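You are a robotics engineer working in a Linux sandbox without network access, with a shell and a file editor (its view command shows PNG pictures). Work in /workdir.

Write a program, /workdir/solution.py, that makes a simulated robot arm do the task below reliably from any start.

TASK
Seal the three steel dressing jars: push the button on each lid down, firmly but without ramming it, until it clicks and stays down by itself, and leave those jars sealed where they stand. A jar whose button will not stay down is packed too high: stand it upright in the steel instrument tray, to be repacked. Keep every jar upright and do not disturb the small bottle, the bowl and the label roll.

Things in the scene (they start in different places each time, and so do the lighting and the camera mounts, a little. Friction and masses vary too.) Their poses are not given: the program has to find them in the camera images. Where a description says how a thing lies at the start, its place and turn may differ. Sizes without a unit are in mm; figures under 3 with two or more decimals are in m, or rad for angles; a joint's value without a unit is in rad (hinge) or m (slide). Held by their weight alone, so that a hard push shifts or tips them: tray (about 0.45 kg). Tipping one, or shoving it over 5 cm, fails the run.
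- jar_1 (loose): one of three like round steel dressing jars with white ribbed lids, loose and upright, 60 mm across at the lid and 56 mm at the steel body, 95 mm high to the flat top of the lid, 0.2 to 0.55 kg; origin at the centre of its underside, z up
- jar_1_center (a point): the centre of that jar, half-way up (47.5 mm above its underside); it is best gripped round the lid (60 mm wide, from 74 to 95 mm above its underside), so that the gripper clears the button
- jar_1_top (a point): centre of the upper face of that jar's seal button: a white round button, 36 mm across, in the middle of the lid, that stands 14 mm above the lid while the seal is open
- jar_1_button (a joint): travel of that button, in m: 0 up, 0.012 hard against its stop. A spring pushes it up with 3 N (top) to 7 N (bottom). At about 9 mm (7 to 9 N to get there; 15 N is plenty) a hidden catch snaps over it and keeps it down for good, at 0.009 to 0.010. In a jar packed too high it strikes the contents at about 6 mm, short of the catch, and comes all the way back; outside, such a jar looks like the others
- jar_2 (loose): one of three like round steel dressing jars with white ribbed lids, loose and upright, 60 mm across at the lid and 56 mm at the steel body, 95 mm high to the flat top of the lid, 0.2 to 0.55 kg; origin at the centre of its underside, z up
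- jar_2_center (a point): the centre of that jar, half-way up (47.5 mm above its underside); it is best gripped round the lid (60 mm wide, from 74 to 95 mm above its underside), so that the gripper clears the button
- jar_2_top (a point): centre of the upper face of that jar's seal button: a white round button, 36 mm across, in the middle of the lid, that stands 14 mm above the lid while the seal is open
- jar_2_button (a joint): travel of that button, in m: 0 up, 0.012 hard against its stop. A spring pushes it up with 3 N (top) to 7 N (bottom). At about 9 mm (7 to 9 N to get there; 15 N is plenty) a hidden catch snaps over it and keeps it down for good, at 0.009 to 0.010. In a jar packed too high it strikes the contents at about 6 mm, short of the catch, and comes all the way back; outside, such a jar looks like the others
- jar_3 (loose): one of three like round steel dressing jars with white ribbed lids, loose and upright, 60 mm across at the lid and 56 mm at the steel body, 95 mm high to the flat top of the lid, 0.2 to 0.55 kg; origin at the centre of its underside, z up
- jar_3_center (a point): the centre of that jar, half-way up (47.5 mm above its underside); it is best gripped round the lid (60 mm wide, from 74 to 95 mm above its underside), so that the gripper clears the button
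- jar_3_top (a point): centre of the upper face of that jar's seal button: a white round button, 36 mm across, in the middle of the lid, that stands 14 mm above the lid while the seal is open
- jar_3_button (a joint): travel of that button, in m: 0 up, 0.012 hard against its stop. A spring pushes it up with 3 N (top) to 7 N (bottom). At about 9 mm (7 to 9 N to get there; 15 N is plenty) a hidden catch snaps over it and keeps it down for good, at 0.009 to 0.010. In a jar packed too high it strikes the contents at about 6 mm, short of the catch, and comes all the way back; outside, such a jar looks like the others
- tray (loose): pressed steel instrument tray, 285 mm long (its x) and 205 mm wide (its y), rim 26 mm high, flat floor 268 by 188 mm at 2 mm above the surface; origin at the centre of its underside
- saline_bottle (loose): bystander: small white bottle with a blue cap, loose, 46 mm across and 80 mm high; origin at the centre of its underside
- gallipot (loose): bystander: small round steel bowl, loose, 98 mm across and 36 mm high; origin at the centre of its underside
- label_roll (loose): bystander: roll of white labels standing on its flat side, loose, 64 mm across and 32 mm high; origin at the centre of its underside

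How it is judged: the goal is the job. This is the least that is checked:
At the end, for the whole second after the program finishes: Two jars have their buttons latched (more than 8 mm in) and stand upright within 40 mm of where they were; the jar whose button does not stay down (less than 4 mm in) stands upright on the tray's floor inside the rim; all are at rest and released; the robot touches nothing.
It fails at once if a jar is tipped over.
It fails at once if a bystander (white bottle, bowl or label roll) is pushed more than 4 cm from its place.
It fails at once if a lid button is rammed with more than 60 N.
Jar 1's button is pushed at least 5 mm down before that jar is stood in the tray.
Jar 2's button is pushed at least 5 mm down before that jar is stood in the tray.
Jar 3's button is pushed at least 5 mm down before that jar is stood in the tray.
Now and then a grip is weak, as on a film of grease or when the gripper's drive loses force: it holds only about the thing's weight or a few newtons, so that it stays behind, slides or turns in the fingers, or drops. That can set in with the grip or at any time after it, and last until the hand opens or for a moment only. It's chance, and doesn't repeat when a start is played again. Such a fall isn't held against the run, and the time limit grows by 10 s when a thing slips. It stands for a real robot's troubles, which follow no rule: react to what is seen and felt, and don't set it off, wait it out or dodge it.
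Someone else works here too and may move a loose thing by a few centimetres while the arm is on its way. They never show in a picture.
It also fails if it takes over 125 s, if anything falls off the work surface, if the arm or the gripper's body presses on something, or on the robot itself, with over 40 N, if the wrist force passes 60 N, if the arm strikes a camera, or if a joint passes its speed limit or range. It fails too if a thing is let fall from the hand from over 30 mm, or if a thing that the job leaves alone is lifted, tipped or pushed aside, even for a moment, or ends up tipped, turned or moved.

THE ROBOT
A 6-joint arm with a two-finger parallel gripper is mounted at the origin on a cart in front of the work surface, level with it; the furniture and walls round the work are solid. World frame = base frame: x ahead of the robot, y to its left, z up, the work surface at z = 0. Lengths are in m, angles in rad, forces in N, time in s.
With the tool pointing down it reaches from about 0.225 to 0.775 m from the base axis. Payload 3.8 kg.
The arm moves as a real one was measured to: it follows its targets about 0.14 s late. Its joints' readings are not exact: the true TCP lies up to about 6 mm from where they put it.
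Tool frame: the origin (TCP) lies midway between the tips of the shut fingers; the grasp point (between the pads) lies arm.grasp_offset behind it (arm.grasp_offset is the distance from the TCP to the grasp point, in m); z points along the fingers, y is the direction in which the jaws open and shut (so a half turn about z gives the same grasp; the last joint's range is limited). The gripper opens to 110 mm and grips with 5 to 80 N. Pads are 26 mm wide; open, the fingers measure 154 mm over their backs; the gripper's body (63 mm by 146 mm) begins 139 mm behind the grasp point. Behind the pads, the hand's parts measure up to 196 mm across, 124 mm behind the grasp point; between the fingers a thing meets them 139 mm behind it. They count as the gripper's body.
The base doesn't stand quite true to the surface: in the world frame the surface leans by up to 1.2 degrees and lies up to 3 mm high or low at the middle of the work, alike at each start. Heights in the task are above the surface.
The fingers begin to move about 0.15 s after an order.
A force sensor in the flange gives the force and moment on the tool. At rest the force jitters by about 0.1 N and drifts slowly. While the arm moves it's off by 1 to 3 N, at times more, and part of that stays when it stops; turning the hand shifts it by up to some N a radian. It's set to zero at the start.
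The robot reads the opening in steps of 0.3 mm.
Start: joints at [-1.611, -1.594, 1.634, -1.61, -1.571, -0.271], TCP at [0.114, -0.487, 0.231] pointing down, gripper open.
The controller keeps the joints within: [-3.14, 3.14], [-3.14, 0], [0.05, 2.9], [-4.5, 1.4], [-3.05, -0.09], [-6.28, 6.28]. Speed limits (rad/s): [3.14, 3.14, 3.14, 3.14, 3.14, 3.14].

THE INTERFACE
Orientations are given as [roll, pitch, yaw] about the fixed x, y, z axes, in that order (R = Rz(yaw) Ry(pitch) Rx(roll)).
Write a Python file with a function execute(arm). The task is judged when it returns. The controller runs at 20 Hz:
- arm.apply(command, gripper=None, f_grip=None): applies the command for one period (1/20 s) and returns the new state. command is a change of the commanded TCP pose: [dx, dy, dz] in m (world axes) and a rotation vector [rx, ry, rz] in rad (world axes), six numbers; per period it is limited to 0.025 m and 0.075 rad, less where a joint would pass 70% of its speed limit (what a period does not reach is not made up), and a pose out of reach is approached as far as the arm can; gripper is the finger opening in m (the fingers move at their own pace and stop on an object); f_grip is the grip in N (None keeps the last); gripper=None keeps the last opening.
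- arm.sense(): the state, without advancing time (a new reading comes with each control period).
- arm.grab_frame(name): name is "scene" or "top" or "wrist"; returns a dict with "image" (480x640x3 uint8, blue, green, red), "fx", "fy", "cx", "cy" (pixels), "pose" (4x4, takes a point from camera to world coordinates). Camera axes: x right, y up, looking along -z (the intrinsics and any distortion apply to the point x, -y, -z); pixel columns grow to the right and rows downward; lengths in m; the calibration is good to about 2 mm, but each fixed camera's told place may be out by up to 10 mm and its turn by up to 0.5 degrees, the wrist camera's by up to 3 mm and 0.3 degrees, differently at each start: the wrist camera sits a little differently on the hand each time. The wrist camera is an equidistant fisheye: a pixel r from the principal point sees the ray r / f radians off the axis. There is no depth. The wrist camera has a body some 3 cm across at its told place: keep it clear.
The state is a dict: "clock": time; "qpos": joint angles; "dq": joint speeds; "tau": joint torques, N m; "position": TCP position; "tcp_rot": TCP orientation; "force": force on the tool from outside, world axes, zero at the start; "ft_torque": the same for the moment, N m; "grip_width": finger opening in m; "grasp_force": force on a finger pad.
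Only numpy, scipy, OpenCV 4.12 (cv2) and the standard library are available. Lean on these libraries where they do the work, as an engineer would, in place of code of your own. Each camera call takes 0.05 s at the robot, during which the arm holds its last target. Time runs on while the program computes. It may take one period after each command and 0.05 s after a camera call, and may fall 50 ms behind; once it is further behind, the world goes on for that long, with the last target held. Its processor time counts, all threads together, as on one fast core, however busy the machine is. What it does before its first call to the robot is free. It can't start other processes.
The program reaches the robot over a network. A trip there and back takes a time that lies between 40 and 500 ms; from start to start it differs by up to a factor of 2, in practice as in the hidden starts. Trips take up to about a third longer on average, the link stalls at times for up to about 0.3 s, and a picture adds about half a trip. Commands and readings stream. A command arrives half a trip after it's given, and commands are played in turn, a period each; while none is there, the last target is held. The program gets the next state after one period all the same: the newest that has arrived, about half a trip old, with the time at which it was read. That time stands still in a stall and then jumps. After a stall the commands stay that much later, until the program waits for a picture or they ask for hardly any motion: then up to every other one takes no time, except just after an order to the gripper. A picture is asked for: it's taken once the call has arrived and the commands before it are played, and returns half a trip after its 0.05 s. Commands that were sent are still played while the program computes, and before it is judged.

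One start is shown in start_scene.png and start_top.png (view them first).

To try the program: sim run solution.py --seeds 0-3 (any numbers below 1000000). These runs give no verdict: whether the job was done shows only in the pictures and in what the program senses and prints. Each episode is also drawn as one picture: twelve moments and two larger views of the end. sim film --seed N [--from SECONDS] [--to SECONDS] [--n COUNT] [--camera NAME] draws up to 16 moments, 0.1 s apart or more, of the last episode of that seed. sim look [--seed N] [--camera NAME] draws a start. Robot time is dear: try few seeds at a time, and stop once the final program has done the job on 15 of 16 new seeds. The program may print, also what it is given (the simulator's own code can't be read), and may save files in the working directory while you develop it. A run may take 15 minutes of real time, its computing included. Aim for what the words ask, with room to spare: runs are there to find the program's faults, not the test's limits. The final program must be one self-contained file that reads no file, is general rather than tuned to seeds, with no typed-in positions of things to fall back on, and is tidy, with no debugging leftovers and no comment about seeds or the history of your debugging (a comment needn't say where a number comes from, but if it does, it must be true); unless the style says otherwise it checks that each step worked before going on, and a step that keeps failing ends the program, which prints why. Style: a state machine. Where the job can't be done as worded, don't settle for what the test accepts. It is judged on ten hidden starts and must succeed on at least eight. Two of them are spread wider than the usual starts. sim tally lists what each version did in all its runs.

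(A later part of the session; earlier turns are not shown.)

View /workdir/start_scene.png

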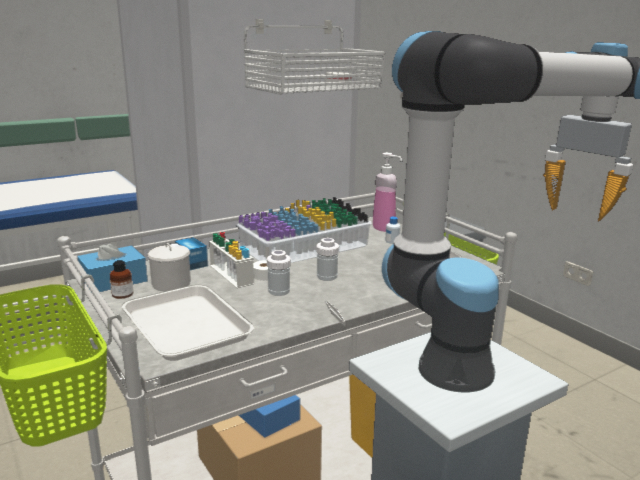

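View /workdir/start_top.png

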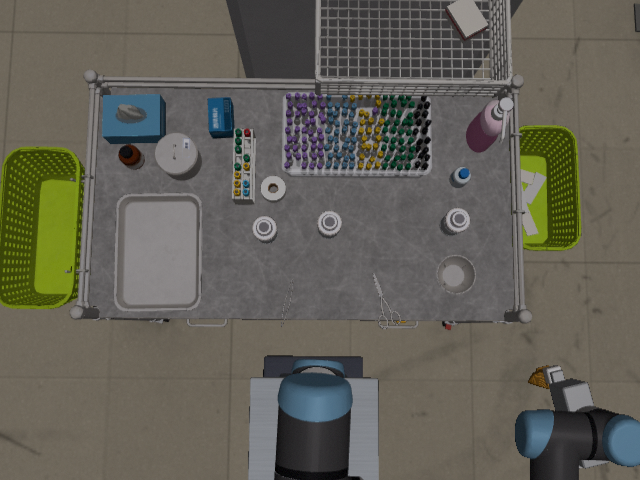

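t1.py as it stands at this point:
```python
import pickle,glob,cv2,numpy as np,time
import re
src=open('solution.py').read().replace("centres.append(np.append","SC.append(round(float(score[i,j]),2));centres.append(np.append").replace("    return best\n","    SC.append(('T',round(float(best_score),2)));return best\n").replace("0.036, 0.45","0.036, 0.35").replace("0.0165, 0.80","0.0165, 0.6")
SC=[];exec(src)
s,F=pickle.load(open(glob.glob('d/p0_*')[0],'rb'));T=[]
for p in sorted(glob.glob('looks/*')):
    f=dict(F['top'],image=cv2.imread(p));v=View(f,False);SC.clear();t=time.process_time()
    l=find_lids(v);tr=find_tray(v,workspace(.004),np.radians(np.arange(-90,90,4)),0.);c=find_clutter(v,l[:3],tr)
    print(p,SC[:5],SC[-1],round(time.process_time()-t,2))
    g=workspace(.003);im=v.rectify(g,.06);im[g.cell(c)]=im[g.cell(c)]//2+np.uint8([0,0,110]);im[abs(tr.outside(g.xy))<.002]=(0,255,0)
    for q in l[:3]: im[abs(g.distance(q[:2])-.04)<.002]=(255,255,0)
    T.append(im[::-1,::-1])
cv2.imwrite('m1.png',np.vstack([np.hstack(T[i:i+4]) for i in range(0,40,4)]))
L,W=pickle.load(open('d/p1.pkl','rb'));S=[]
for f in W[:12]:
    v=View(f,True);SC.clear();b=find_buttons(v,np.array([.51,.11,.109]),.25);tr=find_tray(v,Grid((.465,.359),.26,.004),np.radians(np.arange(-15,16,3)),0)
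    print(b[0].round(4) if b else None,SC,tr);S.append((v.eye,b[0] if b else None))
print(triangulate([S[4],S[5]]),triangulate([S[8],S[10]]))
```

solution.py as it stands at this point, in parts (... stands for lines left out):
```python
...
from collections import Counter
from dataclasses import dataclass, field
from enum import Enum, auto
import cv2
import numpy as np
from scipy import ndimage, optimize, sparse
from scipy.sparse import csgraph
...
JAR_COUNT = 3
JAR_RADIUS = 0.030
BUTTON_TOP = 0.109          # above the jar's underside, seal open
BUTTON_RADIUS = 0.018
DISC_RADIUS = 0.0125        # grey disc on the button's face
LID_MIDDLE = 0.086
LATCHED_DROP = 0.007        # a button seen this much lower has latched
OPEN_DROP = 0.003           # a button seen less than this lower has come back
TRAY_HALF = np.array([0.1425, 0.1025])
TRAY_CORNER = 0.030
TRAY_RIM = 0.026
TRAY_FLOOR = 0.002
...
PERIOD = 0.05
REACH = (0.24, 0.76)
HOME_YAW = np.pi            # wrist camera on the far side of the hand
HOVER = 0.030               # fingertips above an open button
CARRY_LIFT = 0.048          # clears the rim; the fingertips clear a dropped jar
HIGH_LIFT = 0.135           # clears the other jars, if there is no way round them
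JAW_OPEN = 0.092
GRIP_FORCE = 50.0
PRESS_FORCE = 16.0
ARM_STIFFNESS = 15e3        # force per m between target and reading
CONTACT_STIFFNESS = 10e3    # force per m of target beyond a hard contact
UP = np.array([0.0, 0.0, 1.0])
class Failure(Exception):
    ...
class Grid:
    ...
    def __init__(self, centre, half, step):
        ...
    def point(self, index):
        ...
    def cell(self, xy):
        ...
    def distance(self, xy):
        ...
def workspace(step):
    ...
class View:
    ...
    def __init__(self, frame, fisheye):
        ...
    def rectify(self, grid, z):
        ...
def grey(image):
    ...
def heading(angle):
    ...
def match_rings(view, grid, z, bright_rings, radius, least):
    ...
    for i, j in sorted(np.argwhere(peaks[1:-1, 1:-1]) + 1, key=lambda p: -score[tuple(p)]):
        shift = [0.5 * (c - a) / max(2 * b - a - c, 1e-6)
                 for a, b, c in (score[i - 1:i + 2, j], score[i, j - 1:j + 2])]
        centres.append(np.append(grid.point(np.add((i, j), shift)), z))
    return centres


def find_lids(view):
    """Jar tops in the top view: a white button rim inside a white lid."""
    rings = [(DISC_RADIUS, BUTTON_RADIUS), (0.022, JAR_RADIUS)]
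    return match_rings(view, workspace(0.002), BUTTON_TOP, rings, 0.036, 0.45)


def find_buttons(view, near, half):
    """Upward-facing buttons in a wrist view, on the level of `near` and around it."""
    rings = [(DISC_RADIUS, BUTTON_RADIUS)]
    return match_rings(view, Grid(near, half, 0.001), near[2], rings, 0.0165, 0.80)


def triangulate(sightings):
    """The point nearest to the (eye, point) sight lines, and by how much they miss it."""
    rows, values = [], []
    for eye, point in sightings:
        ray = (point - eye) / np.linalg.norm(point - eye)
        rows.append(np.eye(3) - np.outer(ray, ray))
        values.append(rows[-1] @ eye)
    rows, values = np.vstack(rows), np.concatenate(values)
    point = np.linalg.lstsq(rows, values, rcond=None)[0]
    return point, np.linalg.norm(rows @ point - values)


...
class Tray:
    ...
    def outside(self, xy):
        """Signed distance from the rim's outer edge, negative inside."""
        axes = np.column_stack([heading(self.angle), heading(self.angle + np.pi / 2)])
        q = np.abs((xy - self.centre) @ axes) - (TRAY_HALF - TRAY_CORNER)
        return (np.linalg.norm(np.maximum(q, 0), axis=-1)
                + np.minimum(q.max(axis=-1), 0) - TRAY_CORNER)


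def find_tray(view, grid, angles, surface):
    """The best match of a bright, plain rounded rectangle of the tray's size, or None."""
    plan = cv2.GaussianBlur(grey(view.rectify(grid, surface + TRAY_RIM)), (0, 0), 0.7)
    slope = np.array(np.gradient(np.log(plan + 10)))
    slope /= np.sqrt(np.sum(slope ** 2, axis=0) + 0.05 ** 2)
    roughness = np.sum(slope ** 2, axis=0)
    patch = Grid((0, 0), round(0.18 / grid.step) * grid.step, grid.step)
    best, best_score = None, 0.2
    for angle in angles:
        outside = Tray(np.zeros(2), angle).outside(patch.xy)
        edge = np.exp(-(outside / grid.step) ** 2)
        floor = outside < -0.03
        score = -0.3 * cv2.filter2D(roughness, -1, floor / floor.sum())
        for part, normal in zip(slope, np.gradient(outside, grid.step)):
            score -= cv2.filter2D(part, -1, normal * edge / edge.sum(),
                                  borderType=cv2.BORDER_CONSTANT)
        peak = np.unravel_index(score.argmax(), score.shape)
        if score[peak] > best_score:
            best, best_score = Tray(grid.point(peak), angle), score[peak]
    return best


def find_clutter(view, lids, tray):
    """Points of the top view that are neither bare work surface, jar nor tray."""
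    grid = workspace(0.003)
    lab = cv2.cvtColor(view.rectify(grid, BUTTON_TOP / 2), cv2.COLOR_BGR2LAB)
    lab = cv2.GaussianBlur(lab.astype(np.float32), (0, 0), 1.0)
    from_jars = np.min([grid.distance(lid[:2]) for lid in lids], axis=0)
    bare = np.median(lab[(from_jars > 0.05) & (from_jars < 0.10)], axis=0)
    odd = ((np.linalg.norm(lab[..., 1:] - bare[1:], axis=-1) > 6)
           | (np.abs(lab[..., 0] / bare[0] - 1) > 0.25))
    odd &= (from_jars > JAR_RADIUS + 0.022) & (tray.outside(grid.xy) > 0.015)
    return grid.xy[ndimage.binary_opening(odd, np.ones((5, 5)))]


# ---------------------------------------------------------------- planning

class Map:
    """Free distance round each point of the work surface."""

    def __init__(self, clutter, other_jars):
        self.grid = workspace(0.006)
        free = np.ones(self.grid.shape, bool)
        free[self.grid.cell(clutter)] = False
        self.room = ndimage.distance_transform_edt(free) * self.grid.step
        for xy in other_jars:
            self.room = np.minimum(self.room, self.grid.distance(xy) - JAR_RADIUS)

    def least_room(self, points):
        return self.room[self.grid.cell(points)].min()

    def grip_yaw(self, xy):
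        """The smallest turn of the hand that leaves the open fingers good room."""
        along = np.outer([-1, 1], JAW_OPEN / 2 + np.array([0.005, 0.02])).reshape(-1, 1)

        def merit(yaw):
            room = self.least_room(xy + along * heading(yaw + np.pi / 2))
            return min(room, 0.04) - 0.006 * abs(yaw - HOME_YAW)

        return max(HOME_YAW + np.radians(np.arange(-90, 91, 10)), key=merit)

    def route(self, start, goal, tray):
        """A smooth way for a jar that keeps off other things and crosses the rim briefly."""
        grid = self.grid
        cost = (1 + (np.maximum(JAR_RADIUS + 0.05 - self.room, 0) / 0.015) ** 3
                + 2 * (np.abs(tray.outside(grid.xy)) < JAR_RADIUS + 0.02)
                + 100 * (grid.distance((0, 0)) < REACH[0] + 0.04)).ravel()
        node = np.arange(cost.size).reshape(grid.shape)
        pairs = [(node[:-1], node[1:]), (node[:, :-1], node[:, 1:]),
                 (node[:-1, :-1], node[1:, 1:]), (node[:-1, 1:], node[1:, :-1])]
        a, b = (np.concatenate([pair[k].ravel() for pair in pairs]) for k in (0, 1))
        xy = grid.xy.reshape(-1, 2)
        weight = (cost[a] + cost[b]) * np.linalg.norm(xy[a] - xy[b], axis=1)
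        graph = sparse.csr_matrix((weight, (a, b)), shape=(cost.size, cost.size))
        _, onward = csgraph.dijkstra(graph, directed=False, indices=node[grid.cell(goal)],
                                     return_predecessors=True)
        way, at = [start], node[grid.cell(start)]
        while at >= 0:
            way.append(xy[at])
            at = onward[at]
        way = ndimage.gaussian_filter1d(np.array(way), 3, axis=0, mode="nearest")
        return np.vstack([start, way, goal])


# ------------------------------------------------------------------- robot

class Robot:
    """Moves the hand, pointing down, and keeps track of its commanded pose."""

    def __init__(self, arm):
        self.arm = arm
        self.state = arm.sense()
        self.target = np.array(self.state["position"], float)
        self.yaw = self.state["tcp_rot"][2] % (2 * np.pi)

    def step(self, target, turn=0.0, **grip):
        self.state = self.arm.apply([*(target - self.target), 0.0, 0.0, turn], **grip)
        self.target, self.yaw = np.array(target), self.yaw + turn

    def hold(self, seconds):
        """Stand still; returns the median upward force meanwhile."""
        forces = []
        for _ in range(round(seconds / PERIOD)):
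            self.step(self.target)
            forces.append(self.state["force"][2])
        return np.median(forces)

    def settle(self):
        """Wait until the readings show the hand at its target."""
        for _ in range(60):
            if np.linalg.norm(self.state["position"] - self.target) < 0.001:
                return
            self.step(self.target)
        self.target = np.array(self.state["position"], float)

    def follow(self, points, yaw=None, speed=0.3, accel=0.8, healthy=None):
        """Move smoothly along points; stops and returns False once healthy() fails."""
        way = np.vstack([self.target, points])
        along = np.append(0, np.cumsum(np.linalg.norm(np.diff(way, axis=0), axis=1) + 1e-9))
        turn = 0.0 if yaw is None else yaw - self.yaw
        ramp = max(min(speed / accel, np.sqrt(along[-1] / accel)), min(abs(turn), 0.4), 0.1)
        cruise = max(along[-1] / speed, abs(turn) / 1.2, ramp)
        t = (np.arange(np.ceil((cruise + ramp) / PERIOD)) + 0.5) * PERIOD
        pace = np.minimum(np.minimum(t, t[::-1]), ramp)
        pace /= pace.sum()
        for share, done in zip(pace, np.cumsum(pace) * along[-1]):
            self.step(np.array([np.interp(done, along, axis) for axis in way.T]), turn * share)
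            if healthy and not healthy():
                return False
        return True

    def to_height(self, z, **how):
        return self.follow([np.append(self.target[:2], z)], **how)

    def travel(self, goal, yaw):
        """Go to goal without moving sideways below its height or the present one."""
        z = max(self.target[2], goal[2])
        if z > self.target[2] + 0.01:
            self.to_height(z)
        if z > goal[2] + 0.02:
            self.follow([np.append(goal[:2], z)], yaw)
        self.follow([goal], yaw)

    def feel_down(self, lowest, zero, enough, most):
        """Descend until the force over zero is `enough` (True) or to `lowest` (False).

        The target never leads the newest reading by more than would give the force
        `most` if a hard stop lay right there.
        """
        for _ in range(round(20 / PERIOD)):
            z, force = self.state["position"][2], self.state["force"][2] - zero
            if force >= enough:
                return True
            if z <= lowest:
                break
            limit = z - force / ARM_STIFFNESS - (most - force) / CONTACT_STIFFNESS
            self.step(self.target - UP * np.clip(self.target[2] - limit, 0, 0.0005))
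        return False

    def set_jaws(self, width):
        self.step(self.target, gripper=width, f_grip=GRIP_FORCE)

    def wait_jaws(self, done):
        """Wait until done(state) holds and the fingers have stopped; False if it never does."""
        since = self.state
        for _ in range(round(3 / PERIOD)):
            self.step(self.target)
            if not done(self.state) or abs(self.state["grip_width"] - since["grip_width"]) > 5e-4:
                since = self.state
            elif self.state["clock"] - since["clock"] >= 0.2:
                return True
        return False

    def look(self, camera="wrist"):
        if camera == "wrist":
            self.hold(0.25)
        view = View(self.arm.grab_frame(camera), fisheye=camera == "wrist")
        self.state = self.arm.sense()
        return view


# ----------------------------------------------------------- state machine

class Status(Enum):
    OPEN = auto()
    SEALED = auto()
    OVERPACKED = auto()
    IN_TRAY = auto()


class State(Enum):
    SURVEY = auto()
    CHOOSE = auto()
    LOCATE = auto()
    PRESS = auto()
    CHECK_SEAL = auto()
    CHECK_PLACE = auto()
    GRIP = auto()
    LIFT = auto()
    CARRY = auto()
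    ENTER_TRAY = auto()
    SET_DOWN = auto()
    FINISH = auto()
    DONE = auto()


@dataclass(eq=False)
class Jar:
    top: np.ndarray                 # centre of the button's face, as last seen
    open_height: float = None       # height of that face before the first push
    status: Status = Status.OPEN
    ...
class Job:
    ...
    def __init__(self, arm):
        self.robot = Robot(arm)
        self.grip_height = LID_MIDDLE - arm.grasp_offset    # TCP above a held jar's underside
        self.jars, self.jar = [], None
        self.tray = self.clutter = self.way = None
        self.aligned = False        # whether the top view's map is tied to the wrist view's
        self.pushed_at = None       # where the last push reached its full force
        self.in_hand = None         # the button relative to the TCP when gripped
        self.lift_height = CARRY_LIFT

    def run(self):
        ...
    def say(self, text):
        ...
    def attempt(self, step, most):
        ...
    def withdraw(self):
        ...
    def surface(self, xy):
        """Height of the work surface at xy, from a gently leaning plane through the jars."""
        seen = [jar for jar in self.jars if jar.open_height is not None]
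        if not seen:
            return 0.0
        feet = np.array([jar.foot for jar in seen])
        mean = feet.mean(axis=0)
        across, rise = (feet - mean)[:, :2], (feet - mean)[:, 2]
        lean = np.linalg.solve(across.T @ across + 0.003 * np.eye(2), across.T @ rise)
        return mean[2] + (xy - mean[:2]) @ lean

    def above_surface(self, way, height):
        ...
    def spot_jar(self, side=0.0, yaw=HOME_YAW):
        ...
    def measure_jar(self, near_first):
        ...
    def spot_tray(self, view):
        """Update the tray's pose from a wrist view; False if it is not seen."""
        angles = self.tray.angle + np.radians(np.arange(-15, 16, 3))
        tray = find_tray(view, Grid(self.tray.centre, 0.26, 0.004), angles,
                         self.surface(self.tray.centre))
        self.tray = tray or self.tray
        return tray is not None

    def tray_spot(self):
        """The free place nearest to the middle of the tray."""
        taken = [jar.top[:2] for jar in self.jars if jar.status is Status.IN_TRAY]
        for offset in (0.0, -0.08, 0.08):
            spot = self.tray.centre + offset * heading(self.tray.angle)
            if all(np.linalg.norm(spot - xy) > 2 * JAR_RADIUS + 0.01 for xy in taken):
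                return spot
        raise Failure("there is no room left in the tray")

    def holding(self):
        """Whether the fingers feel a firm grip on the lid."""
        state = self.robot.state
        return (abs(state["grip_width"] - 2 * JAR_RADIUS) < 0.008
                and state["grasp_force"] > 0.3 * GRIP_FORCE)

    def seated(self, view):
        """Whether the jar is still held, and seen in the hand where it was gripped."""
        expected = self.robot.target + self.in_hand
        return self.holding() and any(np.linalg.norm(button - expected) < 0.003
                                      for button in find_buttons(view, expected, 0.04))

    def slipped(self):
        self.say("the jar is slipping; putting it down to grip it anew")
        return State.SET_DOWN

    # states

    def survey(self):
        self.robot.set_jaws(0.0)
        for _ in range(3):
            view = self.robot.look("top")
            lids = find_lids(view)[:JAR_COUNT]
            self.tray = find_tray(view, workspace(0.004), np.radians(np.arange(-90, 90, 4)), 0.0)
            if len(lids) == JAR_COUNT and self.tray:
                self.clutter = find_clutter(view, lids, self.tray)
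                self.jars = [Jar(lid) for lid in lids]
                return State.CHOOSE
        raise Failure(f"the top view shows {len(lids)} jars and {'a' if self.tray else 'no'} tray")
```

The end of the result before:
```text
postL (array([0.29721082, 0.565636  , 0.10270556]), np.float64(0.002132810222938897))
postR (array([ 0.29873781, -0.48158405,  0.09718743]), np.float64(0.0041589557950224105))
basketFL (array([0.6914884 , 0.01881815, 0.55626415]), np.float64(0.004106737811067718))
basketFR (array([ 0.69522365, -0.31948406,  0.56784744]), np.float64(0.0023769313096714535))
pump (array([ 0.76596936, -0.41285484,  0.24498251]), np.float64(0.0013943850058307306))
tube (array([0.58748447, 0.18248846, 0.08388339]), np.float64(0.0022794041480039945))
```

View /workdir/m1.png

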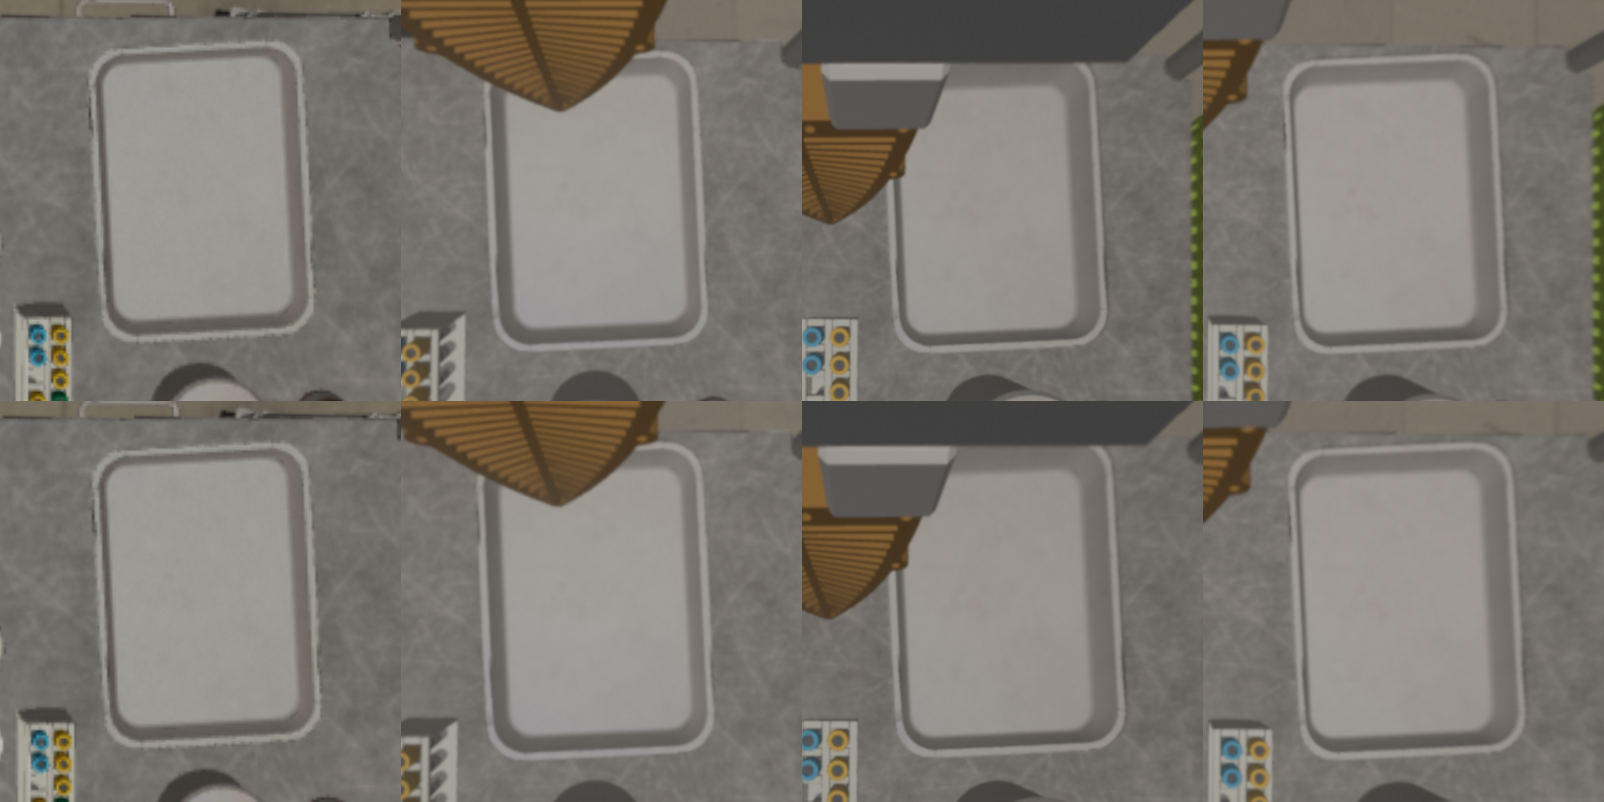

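```bash
cd /workdir; cat > ed.py <<'E'
s=open('solution.py').read()
def sub(a,b,new):
    global s
    i=s.index(a);j=s.index(b,i);s=s[:i]+new+s[j:]
sub('def find_lids','def triangulate','''def is_grooved(view, centre):
    """Whether the dark groove round a button shows; a label roll has a plain face there."""
    grid = Grid(centre, JAR_RADIUS, 0.001)
    plan, r = grey(view.rectify(grid, centre[2])), grid.distance(centre[:2])
    groove = plan[(r > BUTTON_RADIUS) & (r < BUTTON_RADIUS + 0.0035)]
    return np.percentile(groove, 25) < 0.85 * np.percentile(plan[r < JAR_RADIUS], 85)


def find_lids(view):
    """Jar tops in the top view: a white button rim inside a white lid."""
    rings = [(DISC_RADIUS, BUTTON_RADIUS), (0.022, JAR_RADIUS)]
    found = match_rings(view, workspace(0.002), BUTTON_TOP, rings, 0.036, 0.45)
    return [centre for centre in found if is_grooved(view, centre)]


def find_buttons(view, near, half):
    """Upward-facing buttons in a wrist view, on the level of `near` and around it."""
    rings = [(DISC_RADIUS, BUTTON_RADIUS)]
    found = match_rings(view, Grid(near, half, 0.001), near[2], rings, 0.0165, 0.75)
    return [centre for centre in found if is_grooved(view, centre)]


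''')
sub('def find_tray','# -------','''def find_tray(view, grid, angles, surface):
    """The best match of a thin bright rim round a bright, plain floor, or None."""
    rim_plan, floor_plan = (np.log(grey(view.rectify(grid, surface + z)) + 10)
                            for z in (TRAY_RIM, TRAY_FLOOR))
    ridge = np.minimum(cv2.morphologyEx(rim_plan, cv2.MORPH_TOPHAT, np.ones((5, 5))) / 0.15, 1)
    slope = np.array(np.gradient(cv2.GaussianBlur(floor_plan, (0, 0), 0.7)))
    slope /= np.sqrt(np.sum(slope ** 2, axis=0) + 0.05 ** 2)
    patch = Grid((0, 0), round(0.18 / grid.step) * grid.step, grid.step)

    def average(image, weight, factor=1.0):
        return cv2.filter2D(image, -1, factor * weight / weight.sum(),
                            borderType=cv2.BORDER_CONSTANT)

    best, best_score = None, 0.6
    for angle in angles:
        outside = Tray(np.zeros(2), angle).outside(patch.xy)
        rim, floor_edge = (np.exp(-((outside + inset) / grid.step) ** 2) for inset in (0, 0.012))
        score = average(ridge, rim) - average(ridge, outside < -0.03)
        for part, normal in zip(slope, np.gradient(outside, grid.step)):
            score -= average(part, floor_edge, normal)
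        peak = np.unravel_index(score.argmax(), score.shape)
        if score[peak] > best_score:
            best, best_score = Tray(grid.point(peak), angle), score[peak]
    return best


def find_clutter(view, lids, tray):
    """Points of the top view to keep a jar away from, apart from the jars and the tray."""
    grid = workspace(0.003)
    lab = cv2.cvtColor(view.rectify(grid, 0.07), cv2.COLOR_BGR2LAB).astype(np.float32)
    from_jars = np.min([grid.distance(lid[:2]) for lid in lids], axis=0) - JAR_RADIUS
    from_tray = tray.outside(grid.xy)
    bare = np.median(lab[(from_jars > 0.02) & (from_jars < 0.07)], axis=0)
    smooth = cv2.GaussianBlur(lab, (0, 0), 1.0)
    odd = ((np.linalg.norm(smooth[..., 1:] - bare[1:], axis=-1) > 6)
           | (np.abs(smooth[..., 0] / bare[0] - 1) > 0.25))
    edges = ndimage.morphological_gradient(lab[..., 0], 3) > 0.25 * bare[0]
    # The surface is only known to reach as near to the robot as the things on it.
    front = grid.xy[(from_jars < 0) | (from_tray < 0)][:, 0].min() - 0.015
    on_surface = grid.xy[..., 0] > front
    unknown = (from_jars > 0.025) & (from_tray > 0.02) & (grid.xy[..., 0] > front + 0.03)
    # Thin marks, such as flat instruments, count only as parts of something bulky.
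    bulky = ndimage.binary_opening(odd & unknown, np.ones((5, 5)))
    clutter = ndimage.binary_propagation(bulky, mask=(odd | edges) & unknown)
    return grid.xy[clutter | ~on_surface]


''')
s=s.replace('''    open_height: float = None       # height of that face before the first push
''','''    foot: np.ndarray = None         # centre of the underside, as measured before the push
''').replace("jar.open_height is not None","jar.foot is not None")
s=s.replace('''        self.aligned = False        # whether the top view's map is tied to the wrist view's
''','''        self.mapped = None          # where the top view showed the jars
''').replace("self.jars = [Jar(lid) for lid in lids]\n","self.jars = [Jar(lid) for lid in lids]\n                self.mapped = np.array(lids)[:, :2]\n")
s=s.replace("self.tray = self.clutter = self.way = None","self.tray = self.clutter = self.map = None")
s=s.replace('''    def tray_spot(self):''','''    def make_map(self):
        """The free room round the jar, with the top view's offset taken out by the jars."""
        shift = np.median([jar.foot[:2] for jar in self.jars] - self.mapped, axis=0)
        return Map(self.clutter + shift, [jar.top[:2] for jar in self.jars if jar is not self.jar])

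    def tray_spot(self):''')
s+='''
    def choose(self):
        for status, state in ((Status.OPEN, State.LOCATE), (Status.OVERPACKED, State.GRIP)):
            waiting = [jar for jar in self.jars if jar.status is status]
            if waiting:
                self.jar = min(waiting, key=lambda jar: np.linalg.norm(jar.top - self.robot.target))
                return state
        return State.FINISH

    def locate(self):
        self.measure_jar(near_first=False)
        self.jar.foot = self.jar.top - BUTTON_TOP * UP
        return State.PRESS

    def press(self):
        robot, top = self.robot, self.jar.top
        self.attempt("pressing", 4)
        if robot.state["grip_width"] > 0.005:
            raise Failure("the fingers have not shut")
        robot.travel(top + 0.006 * UP, HOME_YAW)
        robot.settle()
        zero = robot.hold(0.2)
        firm = robot.feel_down(top[2] - 0.019, zero, PRESS_FORCE, PRESS_FORCE + 8)
        force = robot.hold(0.2) - zero
        self.say(f"pushed with {force:.0f} N, "
                 f"{1e3 * (top[2] - robot.state['position'][2]):.1f} mm deep")
        self.pushed_at = top[:2].copy() if firm else None
        robot.to_height(self.jar.foot[2] + BUTTON_TOP + HOVER, accel=0.25)
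        return State.CHECK_SEAL

    def check_seal(self):
        jar = self.jar
        self.measure_jar(near_first=True)
        drop = jar.foot[2] + BUTTON_TOP - jar.top[2]
        on_button = (self.pushed_at is not None
                     and np.linalg.norm(jar.top[:2] - self.pushed_at) < BUTTON_RADIUS / 2)
        if drop > LATCHED_DROP:
            jar.status = Status.SEALED
        elif drop < OPEN_DROP and on_button:
            jar.status = Status.OVERPACKED
        self.say(f"jar at {jar.top.round(3)}: button {1e3 * drop:.1f} mm down, {jar.status.name}")
        return State.PRESS if jar.status is Status.OPEN else State.CHOOSE

    def grip(self):
        robot, jar = self.robot, self.jar
        self.attempt("gripping", 6)
        robot.set_jaws(JAW_OPEN)
        self.map = self.make_map()
        planned_at = jar.top.copy()
        yaw = self.map.grip_yaw(jar.top[:2])
        if not self.spot_jar(yaw=yaw):
            return State.CHECK_PLACE
        if np.linalg.norm(jar.top - planned_at) > 0.012:
            self.say("the jar has moved; planning the grip anew")
            return State.GRIP
        robot.travel(np.append(jar.top[:2], robot.target[2]), yaw)
        if not self.in_place(robot.look(), jar.top):
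            self.say("the jar is not below the hand; looking again")
            return State.GRIP
        robot.to_height(jar.top[2] - BUTTON_TOP + self.grip_height, speed=0.1)
        robot.set_jaws(0.0)
        if not robot.wait_jaws(lambda state: state["grip_width"] < JAW_OPEN - 0.01):
            raise Failure("the fingers do not shut")
        self.in_hand = jar.top - robot.target
        buttons = find_buttons(robot.look(), jar.top, 0.04)
        if not (buttons and self.holding()):
            return self.slipped()
        self.in_hand = buttons[0] - robot.target
        return State.LIFT

    def lift(self):
        """Raise the jar just enough to see whether it comes along."""
        robot = self.robot
        robot.to_height(robot.target[2] + 0.014, accel=0.3)
        return State.CARRY if self.seated(robot.look()) else self.slipped()

    def carry(self):
        """Take the jar round the other things to just short of the tray's rim."""
        robot = self.robot
        way = self.map.route(robot.target[:2], self.tray_spot(), self.tray)
        tight = self.map.least_room(way) < min(JAR_RADIUS + 0.012,
                                               self.map.least_room(way[:1]) - 0.004)
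        self.lift_height = HIGH_LIFT if tight else CARRY_LIFT
        at_rim = np.argmax(self.tray.outside(way) < JAR_RADIUS + 0.04)
        way = self.above_surface(way[:max(at_rim, 1)], self.grip_height + self.lift_height)
        if not (robot.follow(way[:1], accel=0.4, healthy=self.holding)
                and robot.follow(way, speed=0.15, accel=0.4, healthy=self.holding)):
            return self.slipped()
        for _ in range(3):
            view = robot.look()
            if not self.seated(view):
                return self.slipped()
            if self.spot_tray(view):
                return State.ENTER_TRAY
        self.say("the tray is not in sight; putting the jar down")
        return State.SET_DOWN

    def enter_tray(self):
        robot = self.robot
        way = self.map.route(robot.target[:2], self.tray_spot(), self.tray)
        way = self.above_surface(way, self.grip_height + self.lift_height)
        if not robot.follow(way, speed=0.15, accel=0.4, healthy=self.holding):
            return self.slipped()
        return State.SET_DOWN

    def set_down(self):
        """Lower whatever is still in the fingers until it stands, let go and rise."""
        robot = self.robot
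        robot.settle()
        robot.wait_jaws(lambda state: True)
        surface = self.surface(robot.target[:2])
        if robot.state["grip_width"] > BUTTON_RADIUS:
            zero = robot.hold(0.15)
            standing = surface + self.grip_height
            if not robot.feel_down(standing + 0.009, zero, 8.0, 34.0):
                robot.feel_down(standing - 0.012, zero, 8.0, 18.0)
        robot.set_jaws(JAW_OPEN)
        if not robot.wait_jaws(lambda state: state["grip_width"] > JAW_OPEN - 0.015):
            raise Failure("the fingers do not open")
        robot.to_height(max(robot.target[2], surface + BUTTON_TOP + HOVER), speed=0.15)
        return State.CHECK_PLACE

    def check_place(self):
        """See where the jar stands now that it is out of the hand."""
        jar = self.jar
        self.spot_tray(self.measure_jar(near_first=True))
        margin = -self.tray.outside(jar.top[:2]) - JAR_RADIUS
        if margin < 0.012:
            self.say(f"the jar stands at {jar.top.round(3)}, not yet in the tray")
            return State.GRIP
        jar.status = Status.IN_TRAY
        self.say(f"the jar stands in the tray at {jar.top.round(3)}, "
                 f"{1e3 * margin:.0f} mm from the rim")
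        return State.CHOOSE

    def finish(self):
        self.withdraw()
        self.say("done: " + ", ".join(jar.status.name for jar in self.jars))
        return State.DONE


def execute(arm):
    Job(arm).run()
'''
sub('    def seated','    def slipped','''    @staticmethod
    def in_place(view, top):
        """Whether the view shows a button at top."""
        return any(np.linalg.norm(button - top) < 0.003 for button in find_buttons(view, top, 0.04))

    def seated(self, view):
        """Whether the jar is still held, and seen in the hand where it was gripped."""
        return self.holding() and self.in_place(view, self.robot.target + self.in_hand)

''')
open('solution.py','w').write(s)
E
python3 ed.py
sed -i 's/"0.0165, 0.80"/"0.0165, 0.75"/; s/print(p,SC\[:5\]/print(p,len(l),SC[:-1]/; s/,\.25);tr=/,.16);tr=/; s/"0.036, 0.35")/"0.036, 0.45").replace("    return np.percentile(groove","    SC.append(\\"g%.2f\\"%(np.percentile(groove,25)\/np.percentile(plan[r<JAR_RADIUS],85)));return np.percentile(groove")/' t1.py; python3 t1.py
```

View /workdir/m1.png

```text
looks/100.png 3 [0.8, 0.67, 0.65, 0.61, 'g1.00', 'g0.67', 'g0.66', 'g0.64'] ('T', 1.44) 0.81
looks/101.png 3 [0.77, 0.66, 0.63, 0.6, 'g0.99', 'g0.71', 'g0.70', 'g0.62'] ('T', 1.33) 0.67
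looks/102.png 3 [0.76, 0.73, 0.71, 0.68, 'g0.99', 'g0.68', 'g0.62', 'g0.62'] ('T', 1.4) 0.65
looks/103.png 3 [0.8, 0.69, 0.68, 0.67, 'g0.99', 'g0.72', 'g0.70', 'g0.72'] ('T', 1.35) 0.64
looks/104.png 3 [0.79, 0.75, 0.72, 0.69, 'g0.99', 'g0.65', 'g0.65', 'g0.64'] ('T', 1.43) 0.77
looks/105.png 3 [0.8, 0.64, 0.64, 0.63, 'g1.00', 'g0.76', 'g0.68', 'g0.70'] ('T', 1.35) 0.66
looks/106.png 3 [0.82, 0.7, 0.69, 0.67, 'g0.99', 'g0.70', 'g0.72', 'g0.69'] ('T', 1.2) 0.82
looks/107.png 3 [0.79, 0.73, 0.72, 0.7, 'g0.99', 'g0.71', 'g0.72', 'g0.73'] ('T', 1.37) 0.87
looks/108.png 3 [0.8, 0.74, 0.71, 0.71, 'g0.99', 'g0.66', 'g0.65', 'g0.62'] ('T', 1.42) 0.74
looks/109.png 3 [0.8, 0.73, 0.71, 0.67, 'g0.99', 'g0.73', 'g0.73', 'g0.67'] ('T', 1.34) 0.79
looks/110.png 3 [0.77, 0.74, 0.68, 0.67, 'g0.99', 'g0.60', 'g0.64', 'g0.67'] ('T', 1.22) 0.83
looks/111.png 3 [0.79, 0.75, 0.73, 0.71, 'g0.99', 'g0.64', 'g0.68', 'g0.58'] ('T', 1.25) 0.88
looks/112.png 3 [0.81, 0.77, 0.74, 0.71, 'g0.99', 'g0.70', 'g0.70', 'g0.67'] ('T', 1.18) 0.84
looks/113.png 3 [0.8, 0.71, 0.7, 0.68, 'g0.99', 'g0.77', 'g0.77', 'g0.75'] ('T', 1.31) 0.68
looks/114.png 3 [0.81, 0.74, 0.72, 0.71, 'g0.99', 'g0.75', 'g0.78', 'g0.73'] ('T', 1.32) 0.64
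looks/115.png 3 [0.79, 0.77, 0.76, 0.71, 'g0.99', 'g0.67', 'g0.66', 'g0.64'] ('T', 1.35) 0.67
looks/116.png 3 [0.79, 0.73, 0.71, 0.67, 'g0.99', 'g0.72', 'g0.71', 'g0.73'] ('T', 1.29) 0.75
looks/117.png 3 [0.8, 0.71, 0.69, 0.69, 'g0.99', 'g0.62', 'g0.66', 'g0.73'] ('T', 1.06) 0.72
looks/118.png 3 [0.78, 0.65, 0.65, 0.64, 'g0.99', 'g0.67', 'g0.70', 'g0.66'] ('T', 1.33) 0.69
looks/119.png 3 [0.78, 0.7, 0.69, 0.67, 'g1.00', 'g0.75', 'g0.70', 'g0.74'] ('T', 1.33) 0.69
looks/120.png 3 [0.79, 0.62, 0.61, 0.6, 'g0.99', 'g0.79', 'g0.74', 'g0.72'] ('T', 1.34) 0.67
looks/121.png 3 [0.78, 0.69, 0.68, 0.65, 'g0.99', 'g0.70', 'g0.70', 'g0.70'] ('T', 1.3) 0.76
looks/122.png 3 [0.81, 0.78, 0.77, 0.69, 'g0.99', 'g0.72', 'g0.72', 'g0.69'] ('T', 1.39) 0.78
looks/123.png 3 [0.79, 0.73, 0.72, 0.64, 'g0.99', 'g0.65', 'g0.63', 'g0.68'] ('T', 1.25) 0.71
looks/124.png 3 [0.79, 0.63, 0.63, 0.63, 'g1.00', 'g0.71', 'g0.70', 'g0.66'] ('T', 1.41) 0.71
looks/125.png 3 [0.8, 0.77, 0.73, 0.71, 'g1.00', 'g0.74', 'g0.74', 'g0.73'] ('T', 1.3) 0.75
looks/126.png 3 [0.8, 0.7, 0.69, 0.69, 'g0.99', 'g0.69', 'g0.66', 'g0.69'] ('T', 1.48) 0.82
looks/127.png 3 [0.81, 0.77, 0.76, 0.74, 'g1.00', 'g0.70', 'g0.73', 'g0.70'] ('T', 1.42) 0.95
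looks/128.png 3 [0.81, 0.73, 0.73, 0.73, 'g1.00', 'g0.67', 'g0.65', 'g0.64'] ('T', 1.41) 0.89
looks/129.png 3 [0.8, 0.71, 0.66, 0.65, 'g1.00', 'g0.62', 'g0.58', 'g0.59'] ('T', 1.4) 0.87
looks/130.png 3 [0.8, 0.7, 0.69, 0.62, 'g1.00', 'g0.80', 'g0.79', 'g0.80'] ('T', 1.19) 1.01
looks/131.png 3 [0.79, 0.65, 0.63, 0.6, 'g0.99', 'g0.69', 'g0.71', 'g0.64'] ('T', 1.3) 0.9
looks/132.png 3 [0.82, 0.72, 0.72, 0.71, 'g0.99', 'g0.70', 'g0.64', 'g0.68'] ('T', 1.28) 0.98
looks/133.png 3 [0.79, 0.71, 0.7, 0.68, 0.45, 'g0.99', 'g0.64', 'g0.68', 'g0.57', 'g0.99'] ('T', 1.05) 0.88
looks/134.png 3 [0.81, 0.77, 0.74, 0.72, 'g0.99', 'g0.68', 'g0.69', 'g0.63'] ('T', 1.43) 0.78
looks/135.png 3 [0.79, 0.67, 0.62, 0.61, 'g0.99', 'g0.67', 'g0.68', 'g0.68'] ('T', 1.22) 0.87
looks/136.png 3 [0.77, 0.65, 0.64, 0.62, 'g0.99', 'g0.67', 'g0.67', 'g0.63'] ('T', 1.26) 1.17
looks/137.png 3 [0.8, 0.77, 0.74, 0.72, 'g0.99', 'g0.69', 'g0.71', 'g0.69'] ('T', 1.35) 0.84
looks/138.png 3 [0.79, 0.72, 0.71, 0.7, 'g0.99', 'g0.67', 'g0.67', 'g0.68'] ('T', 1.49) 0.75
looks/139.png 3 [0.8, 0.72, 0.71, 0.69, 'g1.00', 'g0.76', 'g0.77', 'g0.74'] ('T', 1.3) 0.76
[0.5104 0.1115 0.109 ] [0.96, 0.84, 'g0.73', 'g0.99', ('T', 1.44)] Tray(centre=array([0.473, 0.347]), angle=np.float64(0.05235987755982989))
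[0.5101 0.1114 0.109 ] [0.97, 0.79, 'g0.69', 'g1.00', ('T', 1.39)] Tray(centre=array([0.473, 0.347]), angle=np.float64(0.05235987755982989))
None [0.77, 'g0.99', ('T', 1.37)] Tray(centre=array([0.473, 0.347]), angle=np.float64(0.05235987755982989))
[0.5104 0.1111 0.109 ] [0.97, 0.75, 'g0.71', 'g0.99', ('T', 1.39)] Tray(centre=array([0.473, 0.347]), angle=np.float64(0.05235987755982989))
[0.5089 0.1112 0.109 ] [0.98, 0.75, 'g0.61', 'g0.99', ('T', 1.25)] Tray(centre=array([0.473, 0.351]), angle=np.float64(0.05235987755982989))
[0.51   0.1114 0.109 ] [0.98, 0.77, 'g0.68', 'g0.99', ('T', 1.39)] Tray(centre=array([0.473, 0.347]), angle=np.float64(0.05235987755982989))
None [0.71, 'g0.99', ('T', 1.24)] Tray(centre=array([0.473, 0.347]), angle=np.float64(0.05235987755982989))
None [0.77, 'g0.99', ('T', 1.37)] Tray(centre=array([0.473, 0.347]), angle=np.float64(0.05235987755982989))
[0.5116 0.1122 0.109 ] [0.91, 0.76, 'g0.71', 'g0.99', ('T', 1.39)] Tray(centre=array([0.473, 0.347]), angle=np.float64(0.05235987755982989))
[0.5109 0.1119 0.109 ] [0.91, 0.75, 'g0.71', 'g0.99', ('T', 1.38)] Tray(centre=array([0.473, 0.347]), angle=np.float64(0.05235987755982989))
[0.5117 0.1151 0.109 ] [0.91, 0.75, 'g0.66', 'g0.99', ('T', 1.24)] Tray(centre=array([0.473, 0.351]), angle=np.float64(0.05235987755982989))
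[0.5082 0.1176 0.109 ] [0.92, 0.84, 0.64, 'g0.66', 'g0.99', 'g0.84', ('T', 1.32)] Tray(centre=array([0.473, 0.351]), angle=np.float64(0.05235987755982989))
(array([0.50976434, 0.11167224, 0.11044676]), np.float64(0.0006571609346896712)) (array([0.51000602, 0.11157416, 0.10085079]), np.float64(0.0006839063888012919))
```

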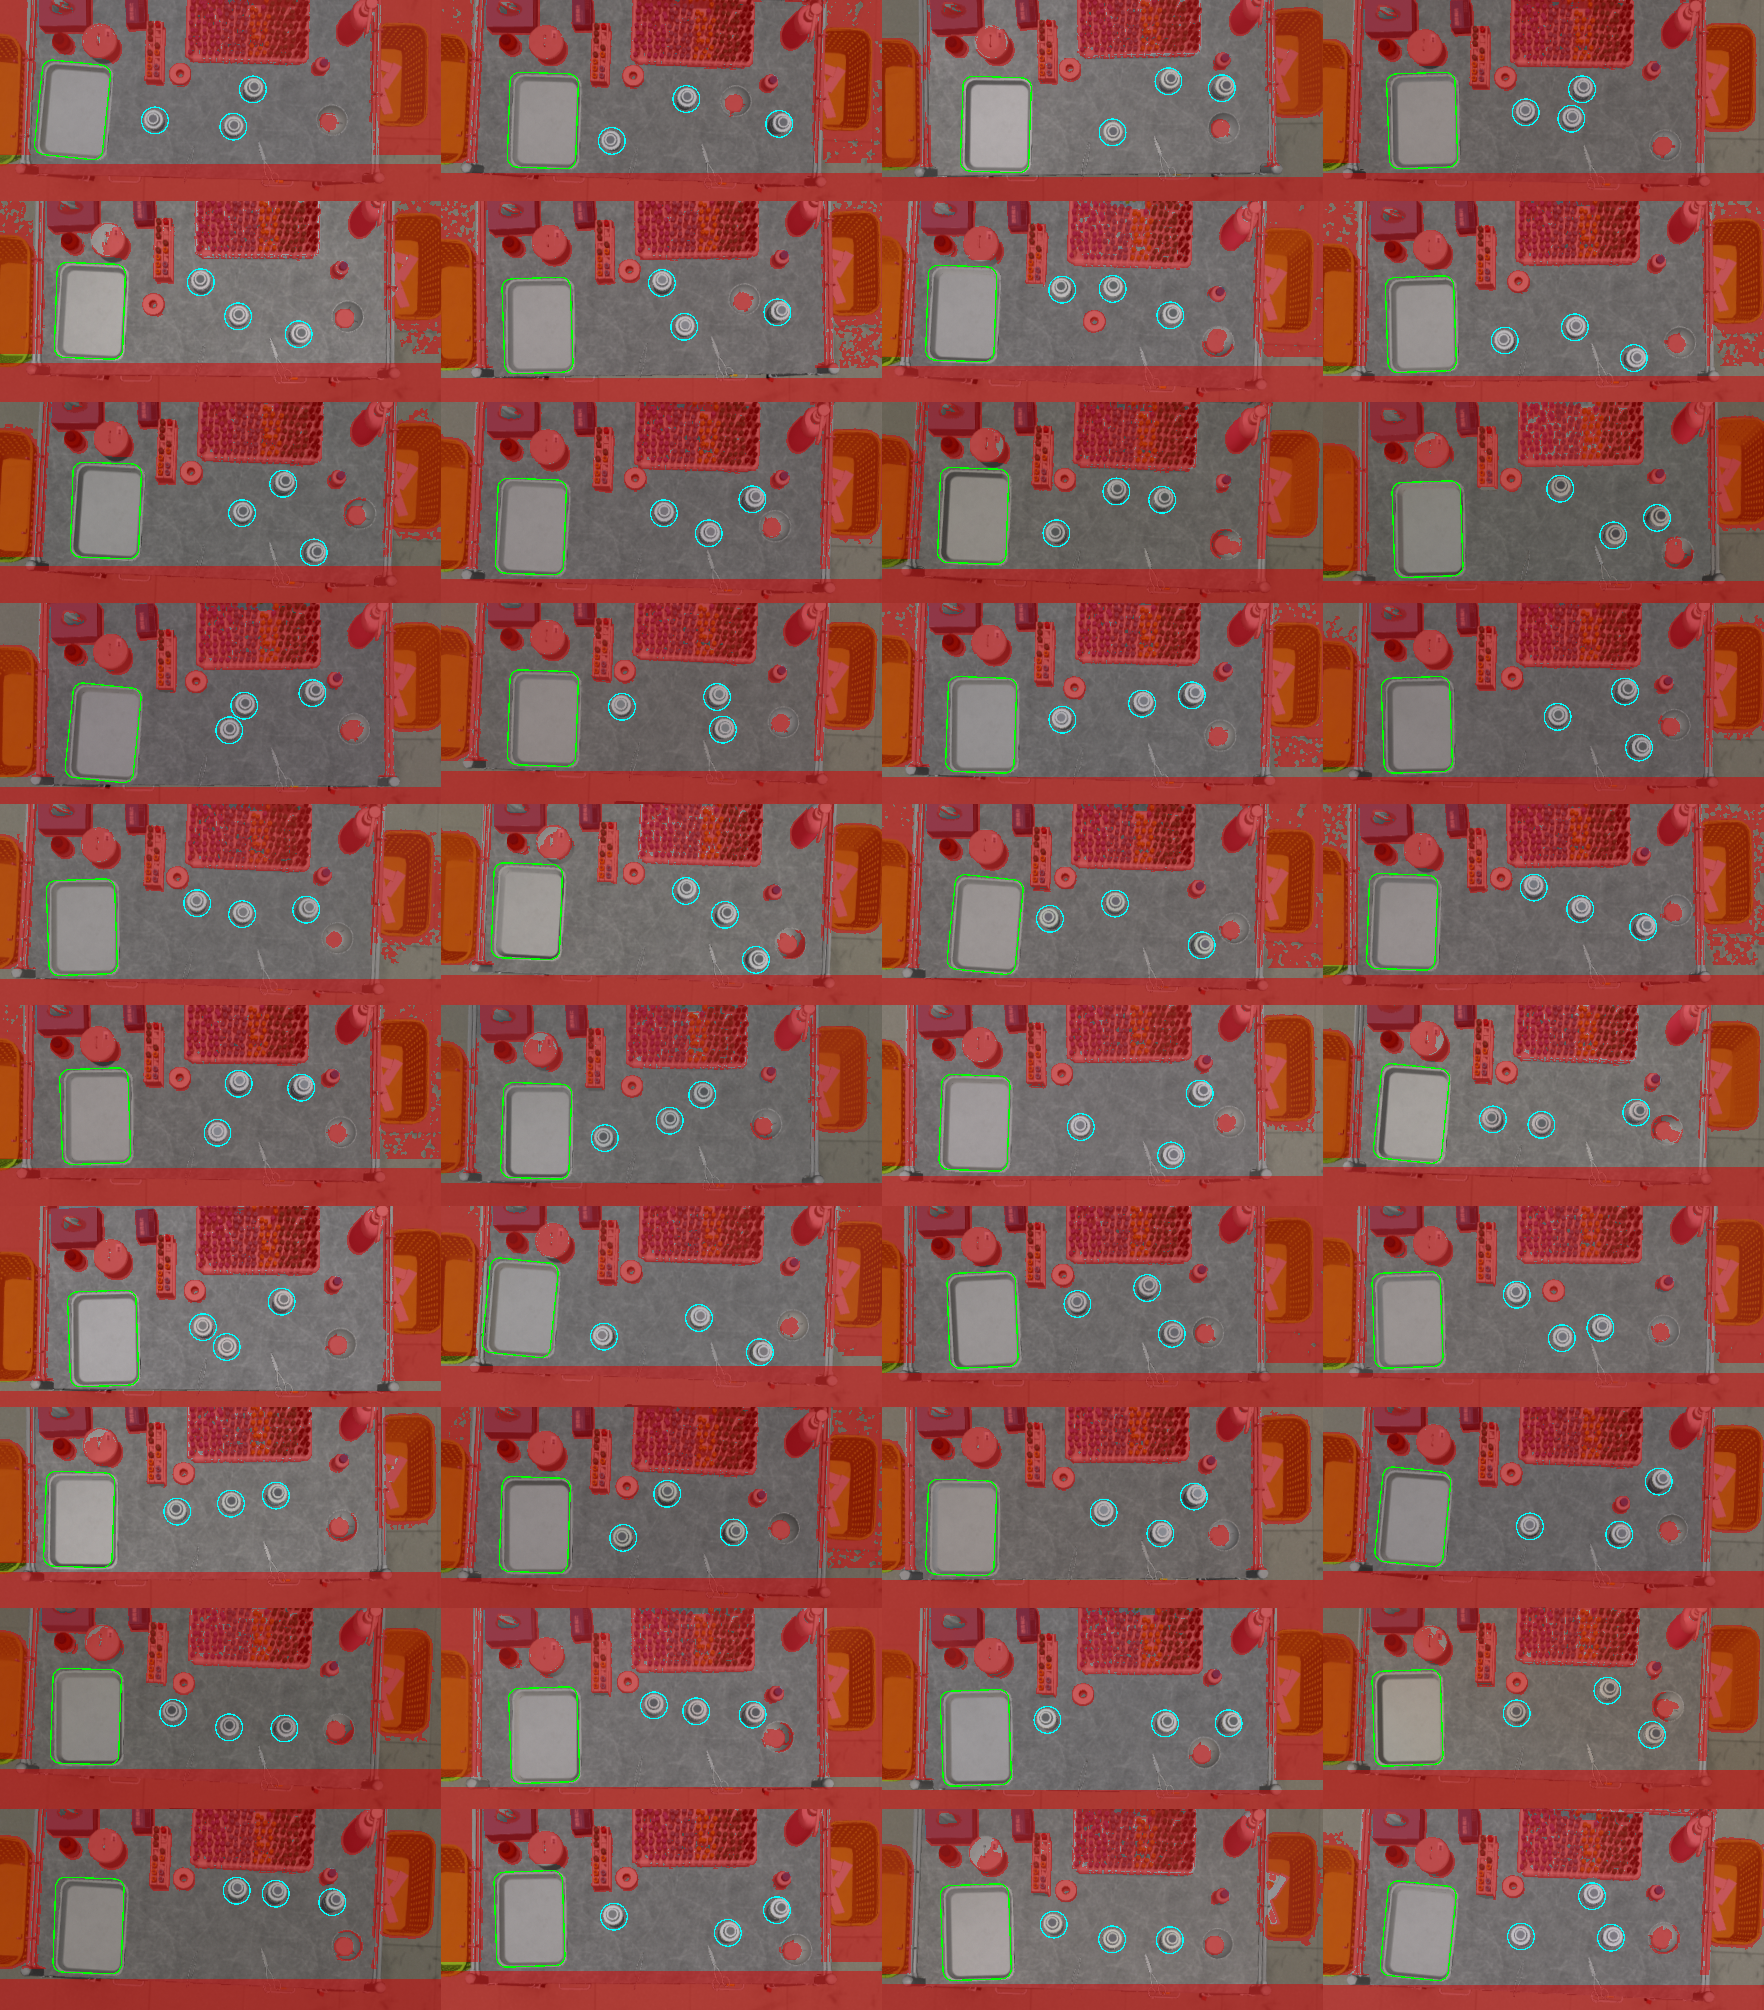

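```bash
cd /workdir; sed -i 's/< 0.85 \* np.percentile/< 0.9 * np.percentile/' solution.py
cat > wrap.txt <<'E'


def execute(arm):
    import pickle,time
    L=[];F=[]
    class P:
        grasp_offset=arm.grasp_offset
        def sense(s): return arm.sense()
        def apply(s,*a,**k):
            r=arm.apply(*a,**k);L.append((job.robot.target.copy(),k,r));return r
        def grab_frame(s,n):
            f=arm.grab_frame(n);F.append(dict(f,name=n,t=arm.sense()['clock']));return f
    job=Job(P())
    try: job.run()
    finally:
        n='d/r_%d.pkl'%(time.time()*1000%1e8);pickle.dump((L,F),open(n,'wb'));print(n)
E
cat solution.py wrap.txt > dbg.py; sim run dbg.py --seeds 1-2
```

```text
seed 1: ran (71.22 s, 0.98 s of it while the program computed)
  peaks (forces smoothed over 0.04 s; joint_speed as a share of its limit): {'wrist_N': 22.67, 'joint_speed': 0.49}
  printed:
    [ 12.6 s] pushed with 19 N, 12.6 mm deep
    [ 15.9 s] jar at [ 0.565 -0.228  0.105]: button 9.8 mm down, SEALED
    [ 23.7 s] pushed with 19 N, 6.2 mm deep
    [ 27.0 s] jar at [ 0.57  -0.121  0.114]: button -0.1 mm down, OVERPACKED
    [ 36.1 s] pushed with 20 N, 12.3 mm deep
    [ 39.5 s] jar at [0.511 0.111 0.101]: button 10.2 mm down, SEALED
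    [ 63.3 s] no consistent sight of the button; looking again
    [ 66.1 s] no consistent sight of the button; looking again
    [ 68.8 s] no consistent sight of the button; looking again
    [ 68.8 s] stopped in CHECK_PLACE: no upright jar is to be seen near [ 0.569 -0.123]
    d/r_16933037.pkl
seed 2: ran (64.98 s, 0.61 s of it while the program computed)
  peaks (forces smoothed over 0.04 s; joint_speed as a share of its limit): {'wrist_N': 24.84, 'joint_speed': 0.38}; upsets: ['jar_1 was moved 19 mm at 3.9 s']
  printed:
    [ 11.2 s] pushed with 17 N, 12.2 mm deep
    [ 14.4 s] jar at [ 0.595 -0.221  0.105]: button 10.0 mm down, SEALED
    [ 21.4 s] pushed with 22 N, 5.3 mm deep
    [ 24.6 s] jar at [0.473 0.021 0.11 ]: button 0.0 mm down, OVERPACKED
    [ 32.5 s] pushed with 20 N, 11.3 mm deep
    [ 35.6 s] jar at [0.498 0.122 0.1  ]: button 9.8 mm down, SEALED
    [ 57.6 s] no consistent sight of the button; looking again
    [ 60.2 s] no consistent sight of the button; looking again
    [ 62.7 s] no consistent sight of the button; looking again
    [ 62.7 s] stopped in CHECK_PLACE: no upright jar is to be seen near [0.473 0.019]
    d/r_16903789.pkl
seed 1 drawn, picture: /workdir/pics/film_4_1.png
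seed 2 drawn, picture: /workdir/pics/film_4_2.png
2 run
```

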